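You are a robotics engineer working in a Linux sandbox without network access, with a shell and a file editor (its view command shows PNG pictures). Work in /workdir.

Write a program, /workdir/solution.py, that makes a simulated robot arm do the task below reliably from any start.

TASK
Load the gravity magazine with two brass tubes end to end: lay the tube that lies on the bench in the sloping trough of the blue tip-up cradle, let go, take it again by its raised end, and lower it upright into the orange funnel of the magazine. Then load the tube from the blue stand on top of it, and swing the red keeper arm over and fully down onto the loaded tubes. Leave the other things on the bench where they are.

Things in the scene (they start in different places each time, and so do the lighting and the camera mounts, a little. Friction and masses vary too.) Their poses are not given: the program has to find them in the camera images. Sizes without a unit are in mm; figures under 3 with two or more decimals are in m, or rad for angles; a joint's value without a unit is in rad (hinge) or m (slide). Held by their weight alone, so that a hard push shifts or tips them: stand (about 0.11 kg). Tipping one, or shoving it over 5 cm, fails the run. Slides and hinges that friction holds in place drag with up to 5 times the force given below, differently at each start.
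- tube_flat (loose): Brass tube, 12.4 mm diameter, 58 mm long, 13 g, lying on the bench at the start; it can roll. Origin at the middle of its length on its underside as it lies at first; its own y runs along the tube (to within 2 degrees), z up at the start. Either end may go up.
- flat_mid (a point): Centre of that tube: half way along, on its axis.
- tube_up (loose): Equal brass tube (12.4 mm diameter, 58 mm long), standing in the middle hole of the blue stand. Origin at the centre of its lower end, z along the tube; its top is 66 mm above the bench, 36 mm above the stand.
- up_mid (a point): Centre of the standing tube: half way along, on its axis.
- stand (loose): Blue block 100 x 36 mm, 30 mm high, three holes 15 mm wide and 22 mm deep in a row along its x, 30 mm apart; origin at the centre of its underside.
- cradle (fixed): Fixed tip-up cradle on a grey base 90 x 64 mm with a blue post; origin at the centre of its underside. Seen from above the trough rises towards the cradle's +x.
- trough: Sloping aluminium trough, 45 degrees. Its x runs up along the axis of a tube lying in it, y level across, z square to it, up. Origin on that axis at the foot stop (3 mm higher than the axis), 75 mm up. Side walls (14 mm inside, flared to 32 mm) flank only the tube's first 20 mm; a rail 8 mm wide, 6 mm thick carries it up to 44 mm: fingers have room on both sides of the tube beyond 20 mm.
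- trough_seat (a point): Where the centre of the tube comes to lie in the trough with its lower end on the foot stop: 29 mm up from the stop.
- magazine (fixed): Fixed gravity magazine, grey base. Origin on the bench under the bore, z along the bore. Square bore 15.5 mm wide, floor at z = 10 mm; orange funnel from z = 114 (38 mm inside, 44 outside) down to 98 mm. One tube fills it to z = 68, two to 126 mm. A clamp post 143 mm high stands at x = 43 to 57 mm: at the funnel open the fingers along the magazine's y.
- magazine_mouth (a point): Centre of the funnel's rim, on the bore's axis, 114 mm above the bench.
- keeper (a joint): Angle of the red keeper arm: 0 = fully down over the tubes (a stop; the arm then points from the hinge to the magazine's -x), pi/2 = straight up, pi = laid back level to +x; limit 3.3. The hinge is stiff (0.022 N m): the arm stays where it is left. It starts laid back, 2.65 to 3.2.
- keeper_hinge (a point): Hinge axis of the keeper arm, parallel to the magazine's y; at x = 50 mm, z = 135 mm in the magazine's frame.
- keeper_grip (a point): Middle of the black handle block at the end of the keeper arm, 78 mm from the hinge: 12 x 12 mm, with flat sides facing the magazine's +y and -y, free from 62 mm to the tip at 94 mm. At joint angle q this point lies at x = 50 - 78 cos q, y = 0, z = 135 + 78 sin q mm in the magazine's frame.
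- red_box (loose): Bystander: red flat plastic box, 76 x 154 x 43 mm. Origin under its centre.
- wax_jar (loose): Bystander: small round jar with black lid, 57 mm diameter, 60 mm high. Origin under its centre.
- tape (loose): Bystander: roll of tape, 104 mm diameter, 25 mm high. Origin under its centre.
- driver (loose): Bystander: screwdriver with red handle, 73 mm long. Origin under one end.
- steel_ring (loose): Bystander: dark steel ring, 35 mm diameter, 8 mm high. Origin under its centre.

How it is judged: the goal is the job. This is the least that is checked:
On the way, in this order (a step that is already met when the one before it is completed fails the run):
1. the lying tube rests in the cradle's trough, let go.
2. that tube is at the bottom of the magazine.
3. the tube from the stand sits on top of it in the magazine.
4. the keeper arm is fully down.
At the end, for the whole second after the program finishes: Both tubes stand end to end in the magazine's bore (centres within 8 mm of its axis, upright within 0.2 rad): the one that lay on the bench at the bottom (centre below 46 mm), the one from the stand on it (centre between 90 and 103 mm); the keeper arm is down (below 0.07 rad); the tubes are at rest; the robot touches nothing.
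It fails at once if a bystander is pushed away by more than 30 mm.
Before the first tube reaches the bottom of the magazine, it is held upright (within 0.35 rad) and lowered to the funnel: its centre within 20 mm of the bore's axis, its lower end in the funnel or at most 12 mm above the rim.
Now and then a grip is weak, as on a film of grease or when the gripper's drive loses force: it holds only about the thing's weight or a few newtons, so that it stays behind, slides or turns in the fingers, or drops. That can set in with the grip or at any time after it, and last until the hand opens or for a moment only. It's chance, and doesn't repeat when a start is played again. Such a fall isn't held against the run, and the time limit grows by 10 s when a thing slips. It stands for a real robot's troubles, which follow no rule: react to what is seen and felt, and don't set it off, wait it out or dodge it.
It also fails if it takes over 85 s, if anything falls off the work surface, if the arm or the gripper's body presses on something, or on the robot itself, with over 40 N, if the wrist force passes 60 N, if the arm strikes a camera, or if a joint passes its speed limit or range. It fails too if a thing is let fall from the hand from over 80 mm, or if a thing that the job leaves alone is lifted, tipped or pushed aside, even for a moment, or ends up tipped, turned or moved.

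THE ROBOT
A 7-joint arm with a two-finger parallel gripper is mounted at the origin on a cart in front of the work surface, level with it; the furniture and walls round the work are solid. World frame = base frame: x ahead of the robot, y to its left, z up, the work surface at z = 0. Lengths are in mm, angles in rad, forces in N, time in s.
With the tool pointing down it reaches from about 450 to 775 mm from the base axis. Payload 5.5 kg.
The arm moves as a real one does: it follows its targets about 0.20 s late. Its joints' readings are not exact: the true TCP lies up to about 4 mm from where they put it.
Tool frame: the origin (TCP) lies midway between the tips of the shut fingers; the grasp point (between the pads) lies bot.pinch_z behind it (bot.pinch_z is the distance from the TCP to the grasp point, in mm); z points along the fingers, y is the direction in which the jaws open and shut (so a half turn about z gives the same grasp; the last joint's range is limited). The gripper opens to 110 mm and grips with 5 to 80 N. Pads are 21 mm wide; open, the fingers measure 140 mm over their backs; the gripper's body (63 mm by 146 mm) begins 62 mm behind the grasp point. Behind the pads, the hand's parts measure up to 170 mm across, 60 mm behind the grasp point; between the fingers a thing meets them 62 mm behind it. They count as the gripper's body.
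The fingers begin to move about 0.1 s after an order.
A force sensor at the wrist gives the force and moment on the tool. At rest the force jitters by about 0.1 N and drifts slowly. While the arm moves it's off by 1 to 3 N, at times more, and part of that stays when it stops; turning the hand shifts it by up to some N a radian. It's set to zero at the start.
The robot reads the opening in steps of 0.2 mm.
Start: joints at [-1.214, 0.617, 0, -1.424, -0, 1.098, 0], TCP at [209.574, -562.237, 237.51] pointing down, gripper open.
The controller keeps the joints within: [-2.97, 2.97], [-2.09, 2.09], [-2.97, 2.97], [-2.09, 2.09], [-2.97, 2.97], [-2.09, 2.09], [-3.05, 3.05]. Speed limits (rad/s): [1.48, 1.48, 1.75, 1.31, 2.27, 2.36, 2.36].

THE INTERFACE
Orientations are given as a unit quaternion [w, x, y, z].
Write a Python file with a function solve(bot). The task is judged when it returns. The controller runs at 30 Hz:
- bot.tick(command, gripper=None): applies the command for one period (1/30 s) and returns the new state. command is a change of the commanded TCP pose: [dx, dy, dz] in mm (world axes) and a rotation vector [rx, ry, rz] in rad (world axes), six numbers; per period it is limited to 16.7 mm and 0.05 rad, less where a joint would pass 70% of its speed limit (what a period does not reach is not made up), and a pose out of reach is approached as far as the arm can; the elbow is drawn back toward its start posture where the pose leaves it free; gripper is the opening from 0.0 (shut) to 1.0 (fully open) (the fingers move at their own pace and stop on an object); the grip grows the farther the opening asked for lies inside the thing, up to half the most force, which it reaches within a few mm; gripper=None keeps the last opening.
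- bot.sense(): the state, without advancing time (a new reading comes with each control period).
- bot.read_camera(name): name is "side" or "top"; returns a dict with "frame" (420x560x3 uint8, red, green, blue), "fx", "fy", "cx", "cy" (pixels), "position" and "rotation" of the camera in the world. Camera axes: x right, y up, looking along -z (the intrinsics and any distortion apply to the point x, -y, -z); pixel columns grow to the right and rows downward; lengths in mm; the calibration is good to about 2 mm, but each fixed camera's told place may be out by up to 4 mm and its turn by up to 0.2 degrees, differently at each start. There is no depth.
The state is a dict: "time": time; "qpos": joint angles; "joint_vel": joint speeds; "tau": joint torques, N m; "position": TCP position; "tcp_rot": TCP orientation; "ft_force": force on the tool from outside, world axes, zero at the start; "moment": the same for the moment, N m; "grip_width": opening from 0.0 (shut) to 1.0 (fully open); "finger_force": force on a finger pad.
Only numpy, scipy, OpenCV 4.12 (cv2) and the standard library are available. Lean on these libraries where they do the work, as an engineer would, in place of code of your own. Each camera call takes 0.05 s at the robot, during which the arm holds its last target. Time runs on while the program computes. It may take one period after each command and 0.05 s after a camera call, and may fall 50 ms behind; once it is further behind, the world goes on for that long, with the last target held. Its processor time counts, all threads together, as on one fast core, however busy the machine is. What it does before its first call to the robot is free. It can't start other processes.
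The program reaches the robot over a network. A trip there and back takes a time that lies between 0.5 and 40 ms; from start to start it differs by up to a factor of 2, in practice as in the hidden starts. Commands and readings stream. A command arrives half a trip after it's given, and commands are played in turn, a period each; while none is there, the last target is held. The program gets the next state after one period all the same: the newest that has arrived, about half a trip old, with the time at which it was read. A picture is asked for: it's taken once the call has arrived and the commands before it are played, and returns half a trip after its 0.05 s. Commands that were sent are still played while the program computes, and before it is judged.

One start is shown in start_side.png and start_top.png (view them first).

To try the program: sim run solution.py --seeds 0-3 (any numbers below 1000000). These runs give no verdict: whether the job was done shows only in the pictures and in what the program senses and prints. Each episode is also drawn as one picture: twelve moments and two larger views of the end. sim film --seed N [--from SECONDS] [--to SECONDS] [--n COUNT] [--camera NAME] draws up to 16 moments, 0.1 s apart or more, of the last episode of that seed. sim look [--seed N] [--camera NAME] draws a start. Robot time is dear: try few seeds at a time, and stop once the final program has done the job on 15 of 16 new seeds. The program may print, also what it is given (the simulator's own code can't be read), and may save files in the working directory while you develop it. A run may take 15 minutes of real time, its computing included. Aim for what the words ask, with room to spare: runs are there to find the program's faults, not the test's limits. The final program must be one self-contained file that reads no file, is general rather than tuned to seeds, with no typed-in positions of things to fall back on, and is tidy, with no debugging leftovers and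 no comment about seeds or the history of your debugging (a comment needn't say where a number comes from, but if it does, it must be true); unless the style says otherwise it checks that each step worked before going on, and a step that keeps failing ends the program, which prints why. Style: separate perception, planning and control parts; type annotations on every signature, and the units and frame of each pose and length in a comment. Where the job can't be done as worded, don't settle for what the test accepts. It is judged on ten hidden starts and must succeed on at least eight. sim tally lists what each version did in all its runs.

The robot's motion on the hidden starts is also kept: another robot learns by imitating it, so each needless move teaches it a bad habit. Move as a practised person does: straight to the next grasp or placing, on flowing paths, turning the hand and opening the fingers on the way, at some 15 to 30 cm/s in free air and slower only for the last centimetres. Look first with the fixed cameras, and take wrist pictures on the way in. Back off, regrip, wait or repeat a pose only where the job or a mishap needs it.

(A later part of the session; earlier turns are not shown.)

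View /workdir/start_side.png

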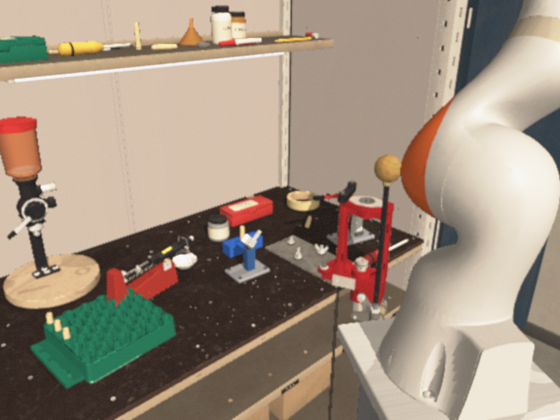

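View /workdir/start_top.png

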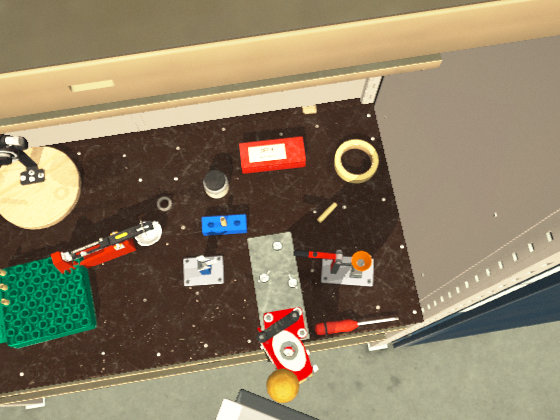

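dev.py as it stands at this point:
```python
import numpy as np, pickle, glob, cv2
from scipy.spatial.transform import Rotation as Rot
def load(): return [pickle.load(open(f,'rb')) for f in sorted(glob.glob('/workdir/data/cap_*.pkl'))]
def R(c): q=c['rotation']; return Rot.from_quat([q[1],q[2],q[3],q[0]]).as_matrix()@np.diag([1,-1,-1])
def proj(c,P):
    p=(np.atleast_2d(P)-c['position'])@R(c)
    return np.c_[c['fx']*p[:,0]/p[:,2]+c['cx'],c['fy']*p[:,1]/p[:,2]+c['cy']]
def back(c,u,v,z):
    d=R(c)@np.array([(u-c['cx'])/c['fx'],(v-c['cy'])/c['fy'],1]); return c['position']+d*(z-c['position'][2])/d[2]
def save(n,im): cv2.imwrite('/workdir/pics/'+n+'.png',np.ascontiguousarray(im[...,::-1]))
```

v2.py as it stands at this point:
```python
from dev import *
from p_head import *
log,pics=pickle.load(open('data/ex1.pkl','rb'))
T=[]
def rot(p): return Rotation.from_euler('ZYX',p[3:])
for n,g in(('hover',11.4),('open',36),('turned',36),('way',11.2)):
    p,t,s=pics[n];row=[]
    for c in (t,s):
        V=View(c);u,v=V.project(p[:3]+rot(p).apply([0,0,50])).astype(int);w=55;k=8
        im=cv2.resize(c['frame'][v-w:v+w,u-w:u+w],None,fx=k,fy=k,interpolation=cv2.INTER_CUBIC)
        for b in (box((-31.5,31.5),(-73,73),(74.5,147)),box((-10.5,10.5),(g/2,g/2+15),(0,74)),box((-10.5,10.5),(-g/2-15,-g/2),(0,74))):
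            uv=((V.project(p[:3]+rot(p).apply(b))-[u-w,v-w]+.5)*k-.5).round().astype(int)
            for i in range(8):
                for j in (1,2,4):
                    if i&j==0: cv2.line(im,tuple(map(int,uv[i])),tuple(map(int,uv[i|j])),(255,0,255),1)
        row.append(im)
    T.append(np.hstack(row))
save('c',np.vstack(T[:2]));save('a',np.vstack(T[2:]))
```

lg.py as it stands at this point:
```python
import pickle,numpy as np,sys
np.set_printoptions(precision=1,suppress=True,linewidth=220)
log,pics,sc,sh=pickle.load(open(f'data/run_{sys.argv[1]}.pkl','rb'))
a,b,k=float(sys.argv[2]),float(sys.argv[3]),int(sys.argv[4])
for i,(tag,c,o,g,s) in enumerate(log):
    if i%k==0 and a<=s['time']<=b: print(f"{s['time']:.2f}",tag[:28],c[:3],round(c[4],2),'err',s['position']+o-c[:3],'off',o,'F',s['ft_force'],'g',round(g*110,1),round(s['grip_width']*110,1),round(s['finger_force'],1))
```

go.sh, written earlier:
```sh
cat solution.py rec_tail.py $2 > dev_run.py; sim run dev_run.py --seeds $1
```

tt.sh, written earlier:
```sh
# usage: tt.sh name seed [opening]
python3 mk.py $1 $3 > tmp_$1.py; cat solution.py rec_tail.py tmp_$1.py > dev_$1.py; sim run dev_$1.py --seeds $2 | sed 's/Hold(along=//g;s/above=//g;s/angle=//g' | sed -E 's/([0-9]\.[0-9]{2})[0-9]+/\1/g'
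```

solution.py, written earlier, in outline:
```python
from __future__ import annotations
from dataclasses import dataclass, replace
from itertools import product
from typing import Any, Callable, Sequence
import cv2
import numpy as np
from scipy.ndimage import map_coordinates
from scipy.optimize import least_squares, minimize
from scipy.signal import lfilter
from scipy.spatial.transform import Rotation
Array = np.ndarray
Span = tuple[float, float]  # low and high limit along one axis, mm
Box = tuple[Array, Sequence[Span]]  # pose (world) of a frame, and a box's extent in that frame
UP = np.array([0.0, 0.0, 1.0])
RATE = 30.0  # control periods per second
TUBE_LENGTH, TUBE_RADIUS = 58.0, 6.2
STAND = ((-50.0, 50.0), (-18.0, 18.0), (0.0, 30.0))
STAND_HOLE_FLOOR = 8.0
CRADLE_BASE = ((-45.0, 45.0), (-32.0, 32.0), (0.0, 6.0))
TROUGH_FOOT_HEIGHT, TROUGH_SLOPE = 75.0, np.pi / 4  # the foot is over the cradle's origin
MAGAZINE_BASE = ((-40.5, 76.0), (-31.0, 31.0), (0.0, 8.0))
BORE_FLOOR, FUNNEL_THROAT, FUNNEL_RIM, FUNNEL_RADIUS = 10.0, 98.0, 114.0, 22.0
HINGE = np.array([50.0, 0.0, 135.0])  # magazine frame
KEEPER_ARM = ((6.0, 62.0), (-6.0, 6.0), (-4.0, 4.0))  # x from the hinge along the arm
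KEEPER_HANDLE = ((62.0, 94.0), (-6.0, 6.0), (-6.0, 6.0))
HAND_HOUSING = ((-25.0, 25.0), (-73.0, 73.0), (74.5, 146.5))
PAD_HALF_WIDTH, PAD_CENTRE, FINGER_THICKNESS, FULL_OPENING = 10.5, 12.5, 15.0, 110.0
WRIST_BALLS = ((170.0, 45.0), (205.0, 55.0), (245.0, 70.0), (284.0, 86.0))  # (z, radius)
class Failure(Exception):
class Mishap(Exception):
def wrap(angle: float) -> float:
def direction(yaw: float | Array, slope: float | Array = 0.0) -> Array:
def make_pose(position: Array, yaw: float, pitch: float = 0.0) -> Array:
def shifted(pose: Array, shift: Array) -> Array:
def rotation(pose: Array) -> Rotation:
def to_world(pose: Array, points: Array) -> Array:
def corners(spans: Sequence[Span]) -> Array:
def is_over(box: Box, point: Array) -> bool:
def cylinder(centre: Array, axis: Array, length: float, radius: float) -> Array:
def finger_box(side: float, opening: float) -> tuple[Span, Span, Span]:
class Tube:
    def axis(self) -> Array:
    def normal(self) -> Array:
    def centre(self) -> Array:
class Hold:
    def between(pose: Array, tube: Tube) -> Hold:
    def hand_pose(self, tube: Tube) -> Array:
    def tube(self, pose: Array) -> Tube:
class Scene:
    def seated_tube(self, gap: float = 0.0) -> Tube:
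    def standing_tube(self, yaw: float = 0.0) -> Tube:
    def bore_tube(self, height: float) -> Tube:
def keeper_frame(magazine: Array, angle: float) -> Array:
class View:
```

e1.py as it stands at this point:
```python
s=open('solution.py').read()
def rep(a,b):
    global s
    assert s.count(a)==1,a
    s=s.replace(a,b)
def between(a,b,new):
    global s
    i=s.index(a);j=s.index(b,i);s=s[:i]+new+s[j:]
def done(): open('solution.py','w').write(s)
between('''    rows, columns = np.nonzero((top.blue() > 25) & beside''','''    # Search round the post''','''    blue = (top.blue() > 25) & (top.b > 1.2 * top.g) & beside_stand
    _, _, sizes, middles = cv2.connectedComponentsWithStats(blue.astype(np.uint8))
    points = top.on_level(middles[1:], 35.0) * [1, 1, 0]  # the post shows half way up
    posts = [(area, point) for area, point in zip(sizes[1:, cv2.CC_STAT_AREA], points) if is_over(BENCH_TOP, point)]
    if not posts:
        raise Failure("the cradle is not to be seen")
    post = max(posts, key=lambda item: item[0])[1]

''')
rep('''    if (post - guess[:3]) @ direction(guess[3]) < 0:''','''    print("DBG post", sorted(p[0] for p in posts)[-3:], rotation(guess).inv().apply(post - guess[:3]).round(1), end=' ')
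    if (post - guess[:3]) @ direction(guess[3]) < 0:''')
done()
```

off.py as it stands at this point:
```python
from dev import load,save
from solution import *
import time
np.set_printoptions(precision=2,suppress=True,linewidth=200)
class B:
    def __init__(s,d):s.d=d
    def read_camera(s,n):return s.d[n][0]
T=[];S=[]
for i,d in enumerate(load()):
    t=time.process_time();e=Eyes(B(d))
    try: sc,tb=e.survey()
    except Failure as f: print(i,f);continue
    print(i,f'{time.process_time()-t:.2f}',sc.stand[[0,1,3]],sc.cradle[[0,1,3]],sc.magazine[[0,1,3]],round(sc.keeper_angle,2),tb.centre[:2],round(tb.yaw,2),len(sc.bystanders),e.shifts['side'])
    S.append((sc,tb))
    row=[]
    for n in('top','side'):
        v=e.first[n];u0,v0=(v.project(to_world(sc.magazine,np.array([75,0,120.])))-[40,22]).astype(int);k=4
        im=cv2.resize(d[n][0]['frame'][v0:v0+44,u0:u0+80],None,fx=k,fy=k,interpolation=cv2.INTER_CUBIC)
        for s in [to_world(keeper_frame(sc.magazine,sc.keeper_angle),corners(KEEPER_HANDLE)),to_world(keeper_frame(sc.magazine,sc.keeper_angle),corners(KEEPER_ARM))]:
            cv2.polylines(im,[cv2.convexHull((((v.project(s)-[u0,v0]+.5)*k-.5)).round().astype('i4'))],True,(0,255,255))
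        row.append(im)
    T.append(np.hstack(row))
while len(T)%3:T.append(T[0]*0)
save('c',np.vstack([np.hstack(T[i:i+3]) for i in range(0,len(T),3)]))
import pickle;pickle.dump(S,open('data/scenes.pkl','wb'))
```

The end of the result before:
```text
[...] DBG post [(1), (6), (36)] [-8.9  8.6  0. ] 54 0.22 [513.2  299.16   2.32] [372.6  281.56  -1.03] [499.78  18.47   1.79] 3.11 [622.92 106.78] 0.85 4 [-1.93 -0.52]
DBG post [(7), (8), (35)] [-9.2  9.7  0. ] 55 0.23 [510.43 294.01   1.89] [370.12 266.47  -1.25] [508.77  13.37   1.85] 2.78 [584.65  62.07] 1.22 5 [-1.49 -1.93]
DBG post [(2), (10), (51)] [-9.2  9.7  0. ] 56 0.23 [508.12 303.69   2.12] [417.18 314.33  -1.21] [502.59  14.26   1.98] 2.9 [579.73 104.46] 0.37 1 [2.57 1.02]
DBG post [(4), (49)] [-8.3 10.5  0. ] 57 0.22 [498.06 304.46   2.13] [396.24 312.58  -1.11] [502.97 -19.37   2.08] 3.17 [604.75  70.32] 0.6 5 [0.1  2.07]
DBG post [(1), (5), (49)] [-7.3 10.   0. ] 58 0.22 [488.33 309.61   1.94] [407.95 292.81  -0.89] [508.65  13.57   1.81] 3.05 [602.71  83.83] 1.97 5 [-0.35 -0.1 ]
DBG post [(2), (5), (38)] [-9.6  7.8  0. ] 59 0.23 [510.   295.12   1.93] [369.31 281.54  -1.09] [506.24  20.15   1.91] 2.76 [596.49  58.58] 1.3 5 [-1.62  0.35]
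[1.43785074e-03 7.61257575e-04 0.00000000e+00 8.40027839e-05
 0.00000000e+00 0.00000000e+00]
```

```bash
cd /workdir && cat ed.py - > e1.py <<'E'
rep('''    print("DBG post", sorted(p[0] for p in posts)[-3:], rotation(guess).inv().apply(post - guess[:3]).round(1), end=' ')
''','')
rep("top.on_level(middles[1:], 35.0) * [1, 1, 0]  # the post shows half way up","top.on_level(middles[1:], 20.0) * [1, 1, 0]  # the trough hides all but the post's foot")
done()
E
python3 e1.py; python3 off.py > off.txt; awk '{print $1,$2}' off.txt | tr '\n' ' '; cat > v2.py <<'E'
from dev import *
import solution as S
D=load();SC=pickle.load(open('data/scenes.pkl','rb'));T=[]
print(len(SC),np.array([s.cradle[3] for s,_ in SC]).round(1))
for i in (46,24,56,20,23,33,39,54,0):
    c=D[i]['top'][0];v=S.View([c],np.zeros(2));sc,tb=SC[i]
    im=cv2.resize(c['frame'][100:260,220:400],None,fx=2.2,fy=2.2)
    for p,sp in sc.bystanders:
        cv2.polylines(im,[cv2.convexHull(((v.project(S.to_world(p,S.corners(sp)))-[220,100])*2.2).astype('i4'))],True,(0,255,0))
    T.append(im)
save('c',np.vstack([np.hstack(T[i:i+3]) for i in range(0,9,3)]))
E
python3 v2.py
```

View /workdir/pics/c.png

```text
0 0.25 1 0.23 2 0.23 3 0.23 4 0.23 5 0.22 6 0.22 7 0.22 8 0.22 9 0.22 10 0.22 11 0.22 12 0.22 13 0.23 14 0.22 15 0.22 16 0.22 17 0.22 18 0.22 19 0.22 20 0.22 21 0.22 22 0.22 23 0.23 24 0.22 25 0.22 26 0.21 27 0.22 28 0.22 29 0.22 30 0.22 31 0.22 32 0.22 33 0.22 34 0.22 35 0.22 36 0.22 37 0.22 38 0.22 39 0.22 40 0.22 41 0.22 42 0.21 43 0.22 44 0.22 45 0.22 46 0.22 47 0.22 48 0.22 49 0.22 50 0.22 51 0.22 52 0.22 53 0.22 54 0.21 55 0.22 56 0.22 57 0.23 58 0.23 59 0.23 60 [-1.  -1.2 -1.  -0.9 -0.9 -1.  -0.9 -0.9 -1.1 -1.  -1.2 -1.2 -1.1 -0.9
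 -0.9 -1.1 -0.9 -1.1 -1.3 -1.1 -1.2 -0.8 -0.9 -1.3 -0.9 -1.2 -1.  -1.3
 -0.9 -0.9 -1.2 -1.1 -1.2 -1.2 -1.1 -0.8 -1.  -1.1 -1.2 -1.1 -1.  -1.1
 -1.  -1.  -0.9 -1.  -1.1 -1.1 -0.8 -1.2 -0.8 -1.3 -1.1 -1.  -1.  -1.3
 -1.2 -1.1 -0.9 -1.1]
```

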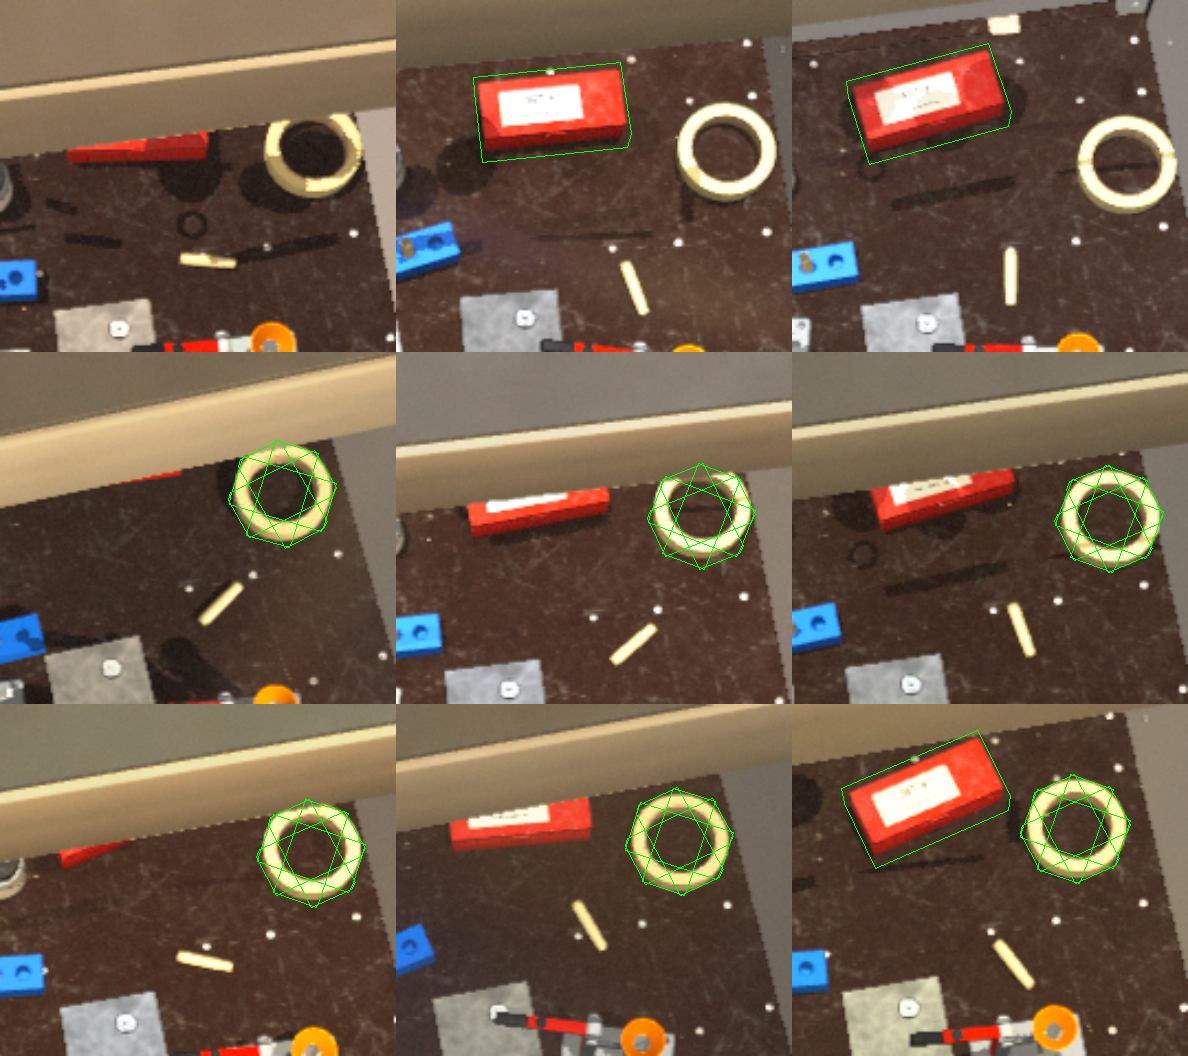

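```bash
cd /workdir && sh tt.sh turn2 32 12.3; cat mc.py
```

```text
seed 32: ran (34.42 s, 0.18 s of it while the program computed)
  peaks (forces smoothed over 0.04 s; joint_speed as a share of its limit): {'wrist_N': 19.73, 'joint_speed': 0.65}
  printed:
    [8.2] DBG hand shift [-1.4   7.04] 144
    [8.2] DBG hold (33.27), (-3.69), (0.0)) (33.27), (-4.0), (0.06)) 0.65 0.65
    [10.2] DBG lay [-3.24  2.8   5.86] 0.38
    [12.5] DBG seated [0.9  0.89 0.84 0.78 0.72 0.65 0.58 0.52]
    [12.5] DBG hand shift [ 0.54 -1.21] 73
    [13.7] TAMPER turn2
    [15.5] DBG hold (45.90), (-0.90), (1.22)) (49.90), (0.0), (1.36)) 0.47 0.41
    [17.3] DBG insert [-0.26  5.13  7.11] 97.02
    [19.1] DBG insert None 76.74
    [24.3] DBG hold (44.99), (-0.00), (1.22)) (46.99), (0.0), (1.22)) 0.4 0.41
    [27.1] DBG insert None 77.57
    [28.7] DBG funnel [204 201] [ 2 19]
    [31.9] DBG keeper [-5.42  9.68 16.09] 1.03 0
    [33.1] both tubes are loaded and the keeper is down
    /workdir/data/run_213.80.pkl
seed 32 drawn, picture: /workdir/pics/film_88_32.png
1 run
from solution import *
import pickle,time,sys
np.set_printoptions(precision=2,suppress=True,linewidth=200)
S=pickle.load(open('data/scenes.pkl','rb'))
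rng=np.random.default_rng(0)
for _ in range(int(sys.argv[1])):
    a,b,c=[S[i] for i in rng.integers(28,size=3)]
    y=rng.uniform(.76,2.88);S.append((replace(a[0],magazine=b[0].magazine,keeper_angle=rng.uniform(2.65,3.2)),Tube(c[1].centre-29*direction(y),y,0)))
for i,(sc,tb) in enumerate(S):
    sc.stand_loaded=True;P=Planner(sc);t=time.process_time()
    try:
        pose,sq,op=P.bench_grasp(tb);t1=time.process_time()-t;hold=Hold.between(pose,sq)
        g=P.gauge(hand_balls(op))(np.array([shifted(pose,r*UP) for r in(0,25,55)])).min()
        out=f'{i} grasp yaw {pose[3]:.2f} pitch {pose[4]:.2f} s {hold.along:.0f} op {op:.0f} gap {g:.0f} {t1:.2f}s |'
        def R(start,lead,tail,balls):
            global out
            t=time.process_time();L=P.route(start,lead,tail,balls);t=time.process_time()-t
            T=trajectory(start,L);k=leg_times(start,L)*RATE+8
            f=start + lfilter([0.28], [1.0, -0.72], T - start, axis=0)
            gap=P.gauge(balls)(f[int(k[len(lead)]):int(k[len(L)-len(tail)+1])+1]).min()
            out+=f' v{len(L)-len(lead)-len(tail)} g{gap:.0f} z{T[:,2].max():.0f} T{len(T)/30:.1f} c{t:.2f} |'
        st=np.array([209.6,-562,237.5,-1.214,0,0])
        R(st,corner_legs(st[3]),[(shifted(pose,55*UP),TRAVEL),(pose,NEAR)],hand_balls(op))
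        seat=sc.seated_tube(6);over=replace(seat, foot=seat.foot + 22 * seat.axis + 36 * seat.normal)
        R(pose,[(shifted(pose,55*UP),NEAR)],[(hold.hand_pose(over),TRAVEL)],hand_balls(12.4,hold))
        p=END_HOLD.hand_pose(sc.seated_tube());hi=END_HOLD.hand_pose(sc.bore_tube(164));lo=END_HOLD.hand_pose(sc.bore_tube(76))
        R(p,[(shifted(p,50*UP),NEAR)],[(hi,TRAVEL)],hand_balls(12.4,END_HOLD))
        q=END_HOLD.hand_pose(sc.standing_tube(BENCH[3]-np.pi/2+.15))
        R(lo,[(shifted(lo,30*UP),NEAR)],[(shifted(q,36*UP),TRAVEL),(q,NEAR)],hand_balls(OPEN))
        sc.stand_loaded=False;R(q,[(shifted(q,46*UP),NEAR)],[(hi,TRAVEL)],hand_balls(12.4,END_HOLD))
        h=P.handle_pose(sc.keeper_angle)
        R(lo,[(shifted(lo,30*UP),NEAR)],[(shifted(h,42*UP),TRAVEL),(h,NEAR)],hand_balls(OPEN))
        B=hand_balls(OPEN);B=B[B[:,2]>62]
        out+=f' body {P.gauge(B)(np.array([p,q,shifted(q,42*UP),lo,h,P.handle_pose(1.57),shifted(P.handle_pose(0),45*UP)])).round()}'
        print(out)
    except Failure as f: print(i,'FAIL',f,tb.centre,tb.yaw,sc.magazine)
```

```bash
cd /workdir && python3 lg.py 213.80 30.6 32.6 2; sed -i 's/integers(28/integers(60/;s/corner_legs(st\[3\])/corner_legs(st,pose[3])/;s/uniform(.76,2.88)/uniform(.3,2.95)/' mc.py; python3 mc.py 60 > mc.txt; grep -c . mc.txt; grep FAIL mc.txt; awk '{print $6,$8,$10}' mc.txt | sort | uniq -c; awk '{print $12}' mc.txt | sort -n | head -8 | tr '\n' ' '; grep -o ' g-\?[0-9]\+' mc.txt | tr -d ' g' | sort -n | head | tr '\n' ' ';  grep -o ' c[0-9.]\+' mc.txt | tr -d ' c' | sort -n | tail -5 | tr '\n' ' '
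```

```text
30.62 move<swing_keeper<close_keep [485.1  43.8 203. ] -0.35 err [-7.1 27.8 -1.8] off [-1.4  4.3  0. ] F [-0.4  1.9 -2.4] g 11.7 11.9 9.3
30.68 move<swing_keeper<close_keep [487.6  34.5 200.7] -0.35 err [-7.  27.8  1.7] off [-1.4  4.3  0. ] F [-1.6  3.  -0.9] g 11.7 11.9 9.1
30.75 move<swing_keeper<close_keep [490.   25.5 197.3] -0.35 err [-6.9 27.4  5.1] off [-1.4  4.3  0. ] F [-2.4  2.4  0.9] g 11.7 11.9 9.1
30.82 move<swing_keeper<close_keep [492.2  17.  192.7] -0.35 err [-6.7 26.6  8.5] off [-1.4  4.3  0. ] F [-1.9  3.   1.3] g 11.7 11.9 9.1
30.88 move<swing_keeper<close_keep [494.3   9.1 187.1] -0.35 err [-6.4 25.4 11.8] off [-1.4  4.3  0. ] F [-2.1  2.4  1.7] g 11.7 11.9 9.1
30.95 move<swing_keeper<close_keep [496.2   2.  180.6] -0.35 err [-6.  23.7 14.9] off [-1.4  4.3  0. ] F [-2.6  0.9  2.3] g 11.7 11.9 9.1
31.02 move<swing_keeper<close_keep [497.9  -4.4 173.2] -0.35 err [-5.5 21.8 17.8] off [-1.4  4.3  0. ] F [-2.7  2.2  2.7] g 11.7 11.9 9.1
31.08 move<swing_keeper<close_keep [499.3  -9.8 165. ] -0.35 err [-4.9 19.5 20.3] off [-1.4  4.3  0. ] F [-2.8  1.4  2. ] g 11.7 11.9 9.1
31.15 move<swing_keeper<close_keep [500.5 -14.2 156.4] -0.35 err [-4.3 16.9 22.5] off [-1.4  4.3  0. ] F [-2.6  1.8  2. ] g 11.7 11.9 9.1
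31.22 move<swing_keeper<close_keep [501.3 -17.5 148. ] -0.35 err [-3.5 14.  23.6] off [-1.4  4.3  0. ] F [-2.7  1.6  1.3] g 11.7 11.9 9.1
31.28 move<swing_keeper<close_keep [501.9 -19.5 141.1] -0.35 err [-2.7 10.9 22.6] off [-1.4  4.3  0. ] F [-2.6  2.6  0.4] g 11.7 11.9 9.2
31.35 move<swing_keeper<close_keep [502.2 -20.7 136. ] -0.35 err [-2.   7.9 19.8] off [-1.4  4.3  0. ] F [-3.4  4.2  0.2] g 11.7 11.9 9.2
31.42 move<swing_keeper<close_keep [502.3 -21.2 132.3] -0.35 err [-1.3  5.4 16.1] off [-1.4  4.3  0. ] F [-4.4  6.5 -1.1] g 11.7 11.9 9.2
31.48 move<swing_keeper<close_keep [502.4 -21.5 129.4] -0.35 err [-0.9  3.7 12.9] off [-1.4  4.3  0. ] F [-4.7  8.9 -1. ] g 11.7 11.9 9.2
31.55 move<swing_keeper<close_keep [502.5 -21.7 127.1] -0.35 err [-0.6  2.5 10.3] off [-1.4  4.3  0. ] F [-4.5 10.   0. ] g 11.7 11.9 9.3
31.62 move<swing_keeper<close_keep [502.5 -21.7 125.4] -0.35 err [-0.4  1.7  8. ] off [-1.4  4.3  0. ] F [-4.2 10.   0.2] g 11.7 11.9 9.3
31.68 move<swing_keeper<close_keep [502.5 -21.7 124. ] -0.35 err [-0.2  1.2  6.2] off [-1.4  4.3  0. ] F [-3.9 10.4  1.6] g 11.7 11.9 9.3
31.75 move<swing_keeper<close_keep [502.4 -21.6 122.7] -0.35 err [-0.2  0.8  5.1] off [-1.4  4.3  0. ] F [-4.5 10.2  1.9] g 11.7 11.9 9.4
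31.82 move<swing_keeper<close_keep [502.4 -21.5 121.3] -0.35 err [-0.1  0.6  4.5] off [-1.4  4.3  0. ] F [-4.3  9.2  2.2] g 11.7 11.9 9.4
31.88 move<swing_keeper<close_keep [502.4 -21.4 120. ] -0.35 err [0.  0.4 4.3] off [-1.4  4.3  0. ] F [-5.9 10.  16.4] g 11.7 11.9 10.0
31.95 release<swing_keeper<close_k [502.4 -21.  124.3] -0.35 err [ 0.1 -0.2 -1.3] off [-1.4  4.3  0. ] F [-5.9  5.3 18.7] g 14.7 11.9 10.0
32.02 release<swing_keeper<close_k [502.4 -21.  124.3] -0.35 err [ 0.1 -0.3 -2.1] off [-1.4  4.3  0. ] F [-4.4  3.4 17. ] g 20.7 11.9 9.8
32.08 release<swing_keeper<close_k [502.4 -21.  124.3] -0.35 err [ 0.  -0.2 -1.6] off [-1.4  4.3  0. ] F [ 0.1 -0.   0.1] g 26.7 13.4 0.0
32.15 release<swing_keeper<close_k [502.4 -21.  124.3] -0.35 err [ 0.  -0.2 -1. ] off [-1.4  4.3  0. ] F [-0.2  0.1  0.1] g 32.7 18.2 0.0
32.22 move<main [502.4 -21.  124.3] -0.35 err [ 0.  -0.1 -0.6] off [-1.4  4.3  0. ] F [-0.1 -0.3  0.5] g 34.0 23.9 0.0
32.28 move<main [502.4 -21.  125.3] -0.35 err [ 0.  -0.1 -1.3] off [-1.4  4.3  0. ] F [-0.1 -0.1  0.3] g 34.0 29.8 0.0
32.35 move<main [502.4 -21.  128.7] -0.35 err [-0.  -0.  -4.4] off [-1.4  4.3  0. ] F [-0.2  0.1  0.1] g 34.0 33.0 0.0
32.42 move<main [502.4 -21.  135.3] -0.35 err [ -0.   -0.  -10.1] off [-1.4  4.3  0. ] F [-0.3  0.2 -0.4] g 34.0 33.7 0.0
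32.48 move<main [502.4 -21.  144.3] -0.35 err [ -0.1   0.  -16.8] off [-1.4  4.3  0. ] F [-0.1  0.5 -1.4] g 34.0 33.9 0.0
32.55 move<main [502.4 -21.  154. ] -0.35 err [ -0.1  -0.  -21.9] off [-1.4  4.3  0. ] F [-0.5 -0.3 -0.5] g 34.0 34.0 0.0
120
      2 -0.21 31 34
      3 -0.21 31 39
      1 -0.21 31 44
      5 -0.21 38 34
      2 -0.21 38 39
      4 -0.21 46 34
      1 -0.21 46 39
      5 -0.21 46 44
     74 0.00 38 34
      2 0.00 46 34
      1 0.00 46 44
      1 0.21 31 44
      2 0.21 38 34
      8 0.21 38 39
      4 0.21 38 44
      1 0.42 31 44
      2 0.42 38 34
      1 0.42 38 39
      1 0.63 38 44
3 16 18 19 19 19 19 20 1 2 6 6 8 9 9 10 10 10 0.62 0.66 0.69 0.84 0.93
```

```bash
cd /workdir && grep -E 'gap 3 | g[1-6] ' mc.txt; python3 - <<'E'
import re
src=open('/workdir/mc.py').read().split('for i,(sc,tb)')[0].replace('int(sys.argv[1])','60')
import os,sys;os.chdir('/workdir');sys.path.insert(0,'.')
exec(src)
for l in open('mc.txt'):
    if re.search(r'gap 3 | g[1-6] ',l):
        i=int(l.split()[0]);print(i,S[i][1].centre,S[i][1].yaw,S[i][0].magazine,S[i][0].keeper_angle)
print(min(np.linalg.norm(t.centre[:2]-s.magazine[:2]) for s,t in S[:60]))
E
```

```text
57 grasp yaw -2.55 pitch 0.00 s 38 op 34 gap 69 0.01s | v2 g17 z337 T4.1 c0.01 | v1 g14 z145 T2.1 c0.03 | v1 g16 z209 T1.9 c0.03 | v1 g17 z177 T2.1 c0.07 | v2 g15 z209 T1.9 c0.06 | v1 g6 z160 T1.3 c0.02 | body [63. 18. 56. 34.  5. 52. 92.]
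66 grasp yaw 1.49 pitch 0.42 s 31 op 44 gap 3 0.18s | v2 g2 z338 T4.2 c0.20 | v1 g1 z143 T2.9 c0.13 | v2 g16 z218 T1.8 c0.05 | v1 g17 z193 T2.0 c0.11 | v1 g17 z229 T1.9 c0.10 | v1 g22 z185 T1.4 c0.03 | body [63. 16. 57. 34. 34. 79. 78.]
110 grasp yaw -0.30 pitch 0.00 s 38 op 34 gap 55 0.03s | v1 g28 z337 T4.1 c0.02 | v1 g14 z145 T1.8 c0.05 | v1 g19 z215 T1.7 c0.03 | v1 g18 z176 T1.9 c0.06 | v1 g15 z209 T1.8 c0.06 | v2 g6 z161 T1.3 c0.03 | body [57. 16. 57. 25.  6. 41. 72.]
57 [604.75  70.32   6.2 ] 0.5950238471724253 [502.97 -19.37   0.     2.08   0.     0.  ] 3.1749208703268645
66 [579.56  86.35   6.2 ] 2.015052205671763 [515.    21.36   0.     1.79   0.     0.  ] 2.9884618113146897
110 [600.44  94.38   6.2 ] 2.839796124211573 [485.52  10.79   0.     2.08   0.     0.  ] 3.1591430174679305
87.59937947530494
```

```bash
cd /workdir && cp solution.py solution_dbg.py && sed -i '/print("DBG/d' solution.py && awk 'length>120{print FILENAME":"FNR": "length}' solution.py; python3 -m pyflakes solution.py 2>&1 | head; python3 - <<'E'
import ast,re
s=open('/workdir/solution.py').read();t=ast.parse(s)
for n in ast.walk(t):
    if isinstance(n,ast.FunctionDef):
        if n.returns is None or any(a.annotation is None and a.arg!='self' for a in n.args.args): print('ann',n.name)
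        if len(re.findall(r'\b'+n.name+r'\b',s))<2: print('unused',n.name)
for n in set(re.findall(r'\b[A-Z][A-Z_]{2,}\b',s)):
    if len(re.findall(r'\b'+n+r'\b',s))<2: print('unused',n)
E
for s in 60 61 62 63; do sim look --seed $s --camera top; done
```

```text
unused solve
unused CHAIN_APPROX_SIMPLE
unused MORPH_TOPHAT
unused RETR_EXTERNAL
unused MORPH_CLOSE
picture: /workdir/pics/look_2.png
picture: /workdir/pics/look_3.png
picture: /workdir/pics/look_4.png
picture: /workdir/pics/look_5.png
```

```bash
cd /workdir && python3 - <<'E'
from dev import *
f=load()[57]['top'][0]['frame'][...,::-1].astype(float)
for k in (2,3,4,5):
    im=cv2.resize(cv2.imread(f'pics/look_{k}.png'),(560,420));print(58+k,np.abs(im-f).mean())
E
```

```text
60 1.9568268140589569
61 30.890036848072562
62 29.103846371882085
63 36.485547052154196
```

```bash
cd /workdir && cp solution.py keep.py && cp solution_dbg.py solution.py && sh go.sh 60; cp keep.py solution.py
```

```text
seed 60: ran (34.71 s, 0.2 s of it while the program computed)
  peaks (forces smoothed over 0.04 s; joint_speed as a share of its limit): {'wrist_N': 26.82, 'joint_speed': 0.67}
  printed:
    [8.3] DBG hand shift [ 0.08 -1.56] 92
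    [8.3] DBG hold (38.80), (-3.69), (0.0)) (34.80), (-2.0), (0.13)) 0.74 0.69
    [10.2] DBG lay [-3.88  4.43  8.93] 0.64
    [12.7] DBG seated [0.94 0.92 0.87 0.81 0.75 0.68 0.61 0.55]
    [12.7] DBG hand shift [ 0.73 -0.96] 73
    [15.7] DBG hold (45.73), (-0.89), (1.21)) (45.73), (0.0), (1.21)) 0.51 0.51
    [18.4] DBG insert None 77.05
    [23.8] DBG hold (45.04), (0.02), (1.22)) (47.04), (0.0), (1.22)) 0.51 0.51
    [25.7] DBG insert [-0.17 -0.78  9.3 ] 96.62
    [27.4] DBG insert None 77.60
    [29.0] DBG funnel [211 201] [ 1 34]
    [32.2] DBG keeper [-9.   17.91 16.99] 3.51 0
    [33.4] both tubes are loaded and the keeper is down
    /workdir/data/run_219.63.pkl
seed 60 drawn, picture: /workdir/pics/film_89_60.png
1 run
```

```bash
cd /workdir && python3 lg.py 219.63 28.6 32.7 2; python3 lg.py 219.63 9.9 10.7 1
```

```text
28.62 move<swing_keeper<close_keep [442.   88.5 149.3] -0.35 err [ 20.  -33.4   5.7] off [ 1.1 -1.4  0. ] F [1.4 1.3 2.3] g 34.0 34.0 0.0
28.68 move<swing_keeper<close_keep [440.5  91.2 141.1] -0.35 err [ 14.2 -23.1  13. ] off [ 1.1 -1.4  0. ] F [0.4 2.7 1.2] g 34.0 34.0 0.0
28.75 move<swing_keeper<close_keep [440.3  91.6 131.7] -0.35 err [  8.7 -13.6  19.3] off [ 1.1 -1.4  0. ] F [-0.1  2.6  1. ] g 34.0 34.0 0.0
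28.82 move<swing_keeper<close_keep [440.3  91.6 123.6] -0.35 err [ 4.9 -7.4 21.8] off [ 1.1 -1.4  0. ] F [-0.9  1.3  1.1] g 34.0 34.0 0.0
28.88 move<swing_keeper<close_keep [440.3  91.6 118.5] -0.35 err [ 2.7 -3.7 19.9] off [ 1.1 -1.4  0. ] F [-0.6  1.1  1. ] g 34.0 34.0 0.0
28.95 move<swing_keeper<close_keep [440.3  91.6 116.4] -0.35 err [ 1.5 -1.8 14.8] off [ 1.1 -1.4  0. ] F [-0.4  1.2 -0. ] g 34.0 34.0 0.0
29.02 move<swing_keeper<close_keep [440.3  91.6 116.1] -0.35 err [ 0.7 -0.9  9.2] off [ 1.1 -1.4  0. ] F [ 0.6  0.5 -0.6] g 34.0 34.0 0.0
29.18 settle<swing_keeper<close_ke [440.3  91.6 116.1] -0.35 err [ 0.1 -0.2  2.1] off [ 1.1 -1.4  0. ] F [ 0.2  0.6 -0.7] g 34.0 34.0 0.0
29.24 settle<swing_keeper<close_ke [440.3  91.6 116.1] -0.35 err [ 0.  -0.1  1.1] off [ 1.1 -1.4  0. ] F [ 0.2  0.3 -0.1] g 34.0 34.0 0.0
29.31 settle<swing_keeper<close_ke [440.3  91.6 116.1] -0.35 err [ 0.  -0.   0.6] off [ 1.1 -1.4  0. ] F [ 0.5  0.4 -0.1] g 34.0 34.0 0.0
29.38 close<swing_keeper<close_kee [440.3  91.6 116.1] -0.35 err [0.  0.  0.3] off [ 1.1 -1.4  0. ] F [0.4 0.5 0.3] g 28.0 34.0 0.0
29.44 close<swing_keeper<close_kee [440.3  91.6 116.1] -0.35 err [0.  0.  0.2] off [ 1.1 -1.4  0. ] F [0.4 0.7 0.4] g 22.0 34.0 0.0
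29.51 close<swing_keeper<close_kee [440.3  91.6 116.1] -0.35 err [-0.   0.   0.1] off [ 1.1 -1.4  0. ] F [0.4 0.5 0.4] g 16.6 30.3 0.0
29.57 close<swing_keeper<close_kee [440.3  91.6 116.1] -0.35 err [-0.   0.   0.1] off [ 1.1 -1.4  0. ] F [0.3 0.4 0.4] g 14.3 24.8 0.0
29.64 close<swing_keeper<close_kee [440.3  91.6 116.1] -0.35 err [-0.  0.  0.] off [ 1.1 -1.4  0. ] F [0.3 0.5 0.3] g 12.5 19.2 0.0
29.71 close<swing_keeper<close_kee [440.3  91.6 116.1] -0.35 err [-0.  0.  0.] off [ 1.1 -1.4  0. ] F [0.2 0.5 0.4] g 11.7 15.7 0.0
29.77 close<swing_keeper<close_kee [440.3  91.6 116.1] -0.35 err [-0.  0.  0.] off [ 1.1 -1.4  0. ] F [-0.2  0.3  0.6] g 11.7 13.5 0.5
29.84 move<swing_keeper<close_keep [440.3  91.6 116.1] -0.35 err [-0.3 -0.1 -0. ] off [ 1.1 -1.4  0. ] F [-4.8 -1.   0.6] g 11.7 12.1 2.4
29.91 move<swing_keeper<close_keep [440.3  91.6 116.4] -0.35 err [-0.3 -0.1 -0.4] off [ 1.1 -1.4  0. ] F [-3.8 -0.7  0.7] g 11.7 11.9 10.4
29.98 move<swing_keeper<close_keep [440.3  91.5 118.4] -0.35 err [-0.2 -0.1 -2.3] off [ 1.2 -1.4  0. ] F [-3.7 -0.8 -0.1] g 11.7 11.9 11.1
30.04 move<swing_keeper<close_keep [440.4  91.3 123.3] -0.35 err [-0.3  0.1 -6.9] off [ 1.2 -1.3  0. ] F [-2.7 -0.9 -1.1] g 11.7 11.9 11.3
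30.11 move<swing_keeper<close_keep [440.8  90.7 131.3] -0.35 err [ -0.7   0.7 -13.4] off [ 1.3 -1.3  0. ] F [-2.5 -0.6 -3.5] g 11.7 11.9 11.4
30.18 move<swing_keeper<close_keep [441.6  89.3 140.7] -0.35 err [ -1.4   2.  -19.5] off [ 1.3 -1.3  0. ] F [-2.3 -0.6 -3.2] g 11.7 11.9 11.4
30.24 move<swing_keeper<close_keep [442.9  86.9 150.2] -0.35 err [ -2.4   4.  -23.4] off [ 1.3 -1.3  0. ] F [-2.3 -0.3 -3.2] g 11.7 11.9 11.5
30.31 move<swing_keeper<close_keep [444.8  83.6 159.3] -0.35 err [ -3.7   6.3 -25.2] off [ 1.3 -1.3  0. ] F [-1.9 -1.5 -3.9] g 11.7 11.9 11.6
30.38 move<swing_keeper<close_keep [447.2  79.3 167.9] -0.35 err [ -5.    8.8 -25.6] off [ 1.3 -1.3  0. ] F [-0.5 -4.4 -3.9] g 11.7 11.9 11.8
30.44 move<swing_keeper<close_keep [450.2  74.1 175.8] -0.35 err [ -6.4  11.3 -24.8] off [ 1.4 -1.3  0. ] F [ 2.3 -6.7 -5.9] g 11.7 11.9 12.1
30.51 move<swing_keeper<close_keep [453.5  68.1 182.9] -0.35 err [ -7.7  13.8 -23.4] off [ 1.4 -1.3  0. ] F [ 3.6 -7.6 -7.6] g 11.7 11.9 12.3
30.57 move<swing_keeper<close_keep [457.3  61.4 189.2] -0.35 err [ -9.   16.1 -21.5] off [ 1.4 -1.3  0. ] F [ 4.3 -8.6 -8.7] g 11.7 11.9 12.3
30.64 move<swing_keeper<close_keep [461.4  54.1 194.4] -0.35 err [-10.3  18.3 -19.2] off [ 1.4 -1.3  0. ] F [  3.3  -6.  -10.7] g 11.7 11.9 12.2
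30.71 move<swing_keeper<close_keep [465.8  46.3 198.6] -0.35 err [-11.3  20.3 -16.6] off [ 1.4 -1.3  0. ] F [  5.1  -4.7 -11.7] g 11.7 11.9 12.0
30.77 move<swing_keeper<close_keep [470.5  38.2 201.7] -0.35 err [-12.2  22.  -13.6] off [ 1.4 -1.3  0. ] F [  2.9  -2.3 -12.3] g 11.7 11.9 11.8
30.84 move<swing_keeper<close_keep [475.2  29.7 203.6] -0.35 err [-12.9  23.4 -10.5] off [ 1.4 -1.3  0. ] F [  3.   -0.9 -11.9] g 11.7 11.9 11.6
30.91 move<swing_keeper<close_keep [480.1  21.1 204.3] -0.35 err [-13.5  24.4  -7.2] off [ 1.4 -1.3  0. ] F [  3.3  -0.4 -10.9] g 11.7 11.9 11.4
30.98 move<swing_keeper<close_keep [485.   12.5 203.7] -0.35 err [-13.8  25.   -3.8] off [ 1.4 -1.3  0. ] F [  1.7   0.5 -10.8] g 11.7 11.9 11.1
31.04 move<swing_keeper<close_keep [489.7   4.  202. ] -0.35 err [-13.9  25.3  -0.3] off [ 1.4 -1.3  0. ] F [ 1.   3.2 -9.5] g 11.7 11.9 10.9
31.11 move<swing_keeper<close_keep [494.4  -4.2 199.2] -0.35 err [-13.8  25.2   3.2] off [ 1.4 -1.3  0. ] F [ 1.   4.2 -8.1] g 11.7 11.9 10.6
31.18 move<swing_keeper<close_keep [498.8 -12.1 195.1] -0.35 err [-13.4  24.7   6.7] off [ 1.4 -1.3  0. ] F [ 1.2  3.7 -6.8] g 11.7 11.9 10.5
31.24 move<swing_keeper<close_keep [503.  -19.5 190.1] -0.35 err [-12.9  23.8  10. ] off [ 1.4 -1.3  0. ] F [ 0.3  5.8 -5.8] g 11.7 11.9 10.4
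31.31 move<swing_keeper<close_keep [506.8 -26.2 184. ] -0.35 err [-12.2  22.6  13.3] off [ 1.3 -1.3  0. ] F [-0.2  7.  -4.3] g 11.7 11.9 10.5
31.38 move<swing_keeper<close_keep [510.3 -32.3 177. ] -0.35 err [-11.3  21.   16.3] off [ 1.3 -1.3  0. ] F [ 0.7  5.7 -4.2] g 11.7 11.9 10.6
31.44 move<swing_keeper<close_keep [513.3 -37.7 169.2] -0.35 err [-10.3  19.2  19. ] off [ 1.3 -1.3  0. ] F [-0.5  6.1 -3.9] g 11.7 11.9 10.7
31.51 move<swing_keeper<close_keep [515.8 -42.1 160.7] -0.35 err [-9.  17.  21.5] off [ 1.3 -1.3  0. ] F [-1.   7.5 -3.7] g 11.7 11.9 10.9
31.57 move<swing_keeper<close_keep [517.8 -45.6 152.1] -0.35 err [-7.6 14.6 23.3] off [ 1.3 -1.3  0. ] F [-0.8  7.9 -3.1] g 11.7 11.9 11.0
31.64 move<swing_keeper<close_keep [519.1 -48.  144.3] -0.35 err [-6.1 11.9 23.4] off [ 1.3 -1.3  0. ] F [-1.7  9.1 -3. ] g 11.7 11.9 11.2
31.71 move<swing_keeper<close_keep [519.9 -49.4 138.3] -0.35 err [-4.5  9.1 21.4] off [ 1.3 -1.3  0. ] F [-2.1 12.3 -3.4] g 11.7 11.9 11.3
31.77 move<swing_keeper<close_keep [520.3 -50.1 134.1] -0.35 err [-3.2  6.6 17.9] off [ 1.2 -1.3  0. ] F [-3.4 15.  -3. ] g 11.7 11.9 11.4
31.84 move<swing_keeper<close_keep [520.5 -50.5 130.8] -0.35 err [-2.2  4.7 14.4] off [ 1.2 -1.3  0. ] F [-4.4 17.3 -2.8] g 11.7 11.9 11.5
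31.91 move<swing_keeper<close_keep [520.6 -50.7 128.2] -0.35 err [-1.5  3.4 11.4] off [ 1.2 -1.4  0. ] F [-5.6 18.8 -1.3] g 11.7 11.9 11.5
31.98 move<swing_keeper<close_keep [520.7 -50.8 126.2] -0.35 err [-1.   2.6  9. ] off [ 1.1 -1.4  0. ] F [-6.4 18.8 -0.8] g 11.7 11.9 11.6
32.04 move<swing_keeper<close_keep [520.7 -50.7 124.7] -0.35 err [-0.7  1.9  6.9] off [ 1.1 -1.4  0. ] F [-6.7 18.9  0.4] g 11.7 11.9 11.7
32.11 move<swing_keeper<close_keep [520.6 -50.7 123.3] -0.35 err [-0.4  1.5  5.5] off [ 1.1 -1.4  0. ] F [-7.  18.9  1.3] g 11.7 11.9 11.8
32.17 move<swing_keeper<close_keep [520.6 -50.6 122. ] -0.35 err [-0.2  1.2  4.8] off [ 1.1 -1.4  0. ] F [-8.5 18.3 16.9] g 11.7 11.9 12.7
32.24 release<swing_keeper<close_k [520.4 -49.4 126.8] -0.35 err [ 0.3 -0.3 -1.4] off [ 1.1 -1.4  0. ] F [-7.6 13.2 23.2] g 14.7 11.9 13.3
32.31 release<swing_keeper<close_k [520.4 -49.4 126.8] -0.35 err [ 0.4 -0.5 -2.3] off [ 1.1 -1.4  0. ] F [-6.   9.7 22.5] g 20.7 11.9 13.2
32.38 release<swing_keeper<close_k [520.4 -49.4 126.8] -0.35 err [ 0.3 -0.4 -1.7] off [ 1.1 -1.4  0. ] F [0.4 0.2 0.2] g 26.7 13.4 0.0
32.44 release<swing_keeper<close_k [520.4 -49.4 126.8] -0.35 err [ 0.1 -0.4 -1.1] off [ 1.1 -1.4  0. ] F [0.  0.4 0.4] g 32.7 18.2 0.0
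32.51 move<main [520.4 -49.4 126.8] -0.35 err [ 0.  -0.2 -0.6] off [ 1.1 -1.4  0. ] F [0.1 0.4 0.4] g 34.0 23.9 0.0
32.58 move<main [520.4 -49.4 127.8] -0.35 err [ 0.  -0.1 -1.3] off [ 1.1 -1.4  0. ] F [0.2 0.4 0.2] g 34.0 29.8 0.0
32.64 move<main [520.4 -49.4 131.2] -0.35 err [ 0.  -0.  -4.4] off [ 1.1 -1.4  0. ] F [0.2 0.  0. ] g 34.0 33.0 0.0
9.92 move<feel<lay_in_trough [411.3 282.3 104.6] -0.79 err [-0.5  1.   1.1] off [ 0.1 -1.6  0. ] F [0.3 0.7 0.5] g 6.0 11.4 40.0
9.95 move<feel<lay_in_trough [411.3 282.2 104.5] -0.79 err [-0.5  0.9  0.9] off [ 0.1 -1.6  0. ] F [-0.1  0.5  0.5] g 6.0 11.4 40.0
9.98 move<feel<lay_in_trough [411.4 282.2 104.4] -0.79 err [-0.4  0.7  0.8] off [ 0.1 -1.6  0. ] F [0.1 0.6 0.6] g 6.0 11.4 40.0
10.02 move<feel<lay_in_trough [411.4 282.2 104.4] -0.79 err [-0.3  0.6  0.6] off [ 0.1 -1.6  0. ] F [0.2 0.7 0.7] g 6.0 11.4 40.0
10.05 move<feel<lay_in_trough [411.4 282.2 104.4] -0.79 err [-0.2  0.4  0.5] off [ 0.1 -1.6  0. ] F [-0.8  1.8  3.5] g 6.0 11.4 40.0
10.08 feel<lay_in_trough [411.4 282.2 104.4] -0.79 err [-0.2  0.4  0.4] off [ 0.1 -1.6  0. ] F [-2.2  3.2  6.2] g 6.0 11.4 40.0
10.12 feel<lay_in_trough [411.4 282.2 104.4] -0.79 err [-0.2  0.4  0.4] off [ 0.1 -1.6  0. ] F [-2.7  4.3  7.8] g 6.0 11.4 40.0
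10.15 feel<lay_in_trough [411.  282.8 105.3] -0.79 err [ 0.3 -0.2 -0.5] off [ 0.1 -1.6  0. ] F [-3.4  4.8  8.9] g 6.0 11.4 40.0
10.18 feel<lay_in_trough [411.  282.8 105.3] -0.79 err [ 0.3 -0.2 -0.5] off [ 0.1 -1.6  0. ] F [-3.7  5.   9.6] g 6.0 11.4 40.0
10.22 feel<lay_in_trough [411.  282.8 105.3] -0.79 err [ 0.3 -0.2 -0.5] off [ 0.1 -1.6  0. ] F [-2.7  4.1  7.3] g 6.0 11.4 40.0
10.25 feel<lay_in_trough [411.  282.8 105.3] -0.79 err [ 0.2 -0.2 -0.4] off [ 0.1 -1.6  0. ] F [-1.3  3.   4.3] g 6.0 11.4 40.0
10.28 release<lay_in_trough [411.  282.8 105.3] -0.79 err [ 0.2 -0.1 -0.4] off [ 0.1 -1.6  0. ] F [-0.4  2.1  1.9] g 9.0 11.4 40.0
10.32 release<lay_in_trough [411.  282.8 105.3] -0.79 err [ 0.1 -0.1 -0.3] off [ 0.1 -1.6  0. ] F [-0.2  1.   1. ] g 12.0 11.4 40.0
10.35 release<lay_in_trough [411.  282.8 105.3] -0.79 err [ 0.1 -0.1 -0.2] off [ 0.1 -1.6  0. ] F [0.  0.6 0.9] g 15.0 11.4 40.0
10.38 release<lay_in_trough [411.  282.8 105.3] -0.79 err [ 0.1 -0.1 -0.2] off [ 0.1 -1.6  0. ] F [-0.2  0.4  0.6] g 18.0 11.4 40.0
10.42 release<lay_in_trough [411.  282.8 105.3] -0.79 err [ 0.  -0.1 -0.1] off [ 0.1 -1.6  0. ] F [0.  0.5 0.8] g 21.0 11.4 40.0
10.45 release<lay_in_trough [411.  282.8 105.3] -0.79 err [ 0.  -0.1 -0.1] off [ 0.1 -1.6  0. ] F [0.2 0.5 0.7] g 24.0 11.9 12.6
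10.48 release<lay_in_trough [411.  282.8 105.3] -0.79 err [ 0.  -0.1 -0.1] off [ 0.1 -1.6  0. ] F [0.1 0.5 0.8] g 27.0 13.5 0.0
10.52 release<lay_in_trough [411.  282.8 105.3] -0.79 err [ 0.  -0.  -0.1] off [ 0.1 -1.6  0. ] F [0.1 0.6 1. ] g 30.0 15.7 0.0
10.55 release<lay_in_trough [411.  282.8 105.3] -0.79 err [ 0. -0. -0.] off [ 0.1 -1.6  0. ] F [0.2 0.5 0.9] g 33.0 18.4 0.0
10.58 move<take_from_trough [411.  282.8 105.3] -0.79 err [-0. -0. -0.] off [ 0.1 -1.6  0. ] F [0.2 0.6 1. ] g 34.0 21.2 0.0
10.62 move<take_from_trough [411.  282.8 105.3] -0.78 err [-0. -0. -0.] off [ 0.1 -1.6  0. ] F [0.2 0.6 0.9] g 34.0 24.1 0.0
10.65 move<take_from_trough [411.  282.8 105.3] -0.78 err [-0.  -0.  -0.1] off [ 0.1 -1.6  0. ] F [0.2 0.5 1. ] g 34.0 27.1 0.0
10.68 move<take_from_trough [411.  282.7 105.4] -0.78 err [-0.1  0.1 -0.2] off [ 0.1 -1.6  0. ] F [0.2 0.6 0.9] g 34.0 30.1 0.0
```

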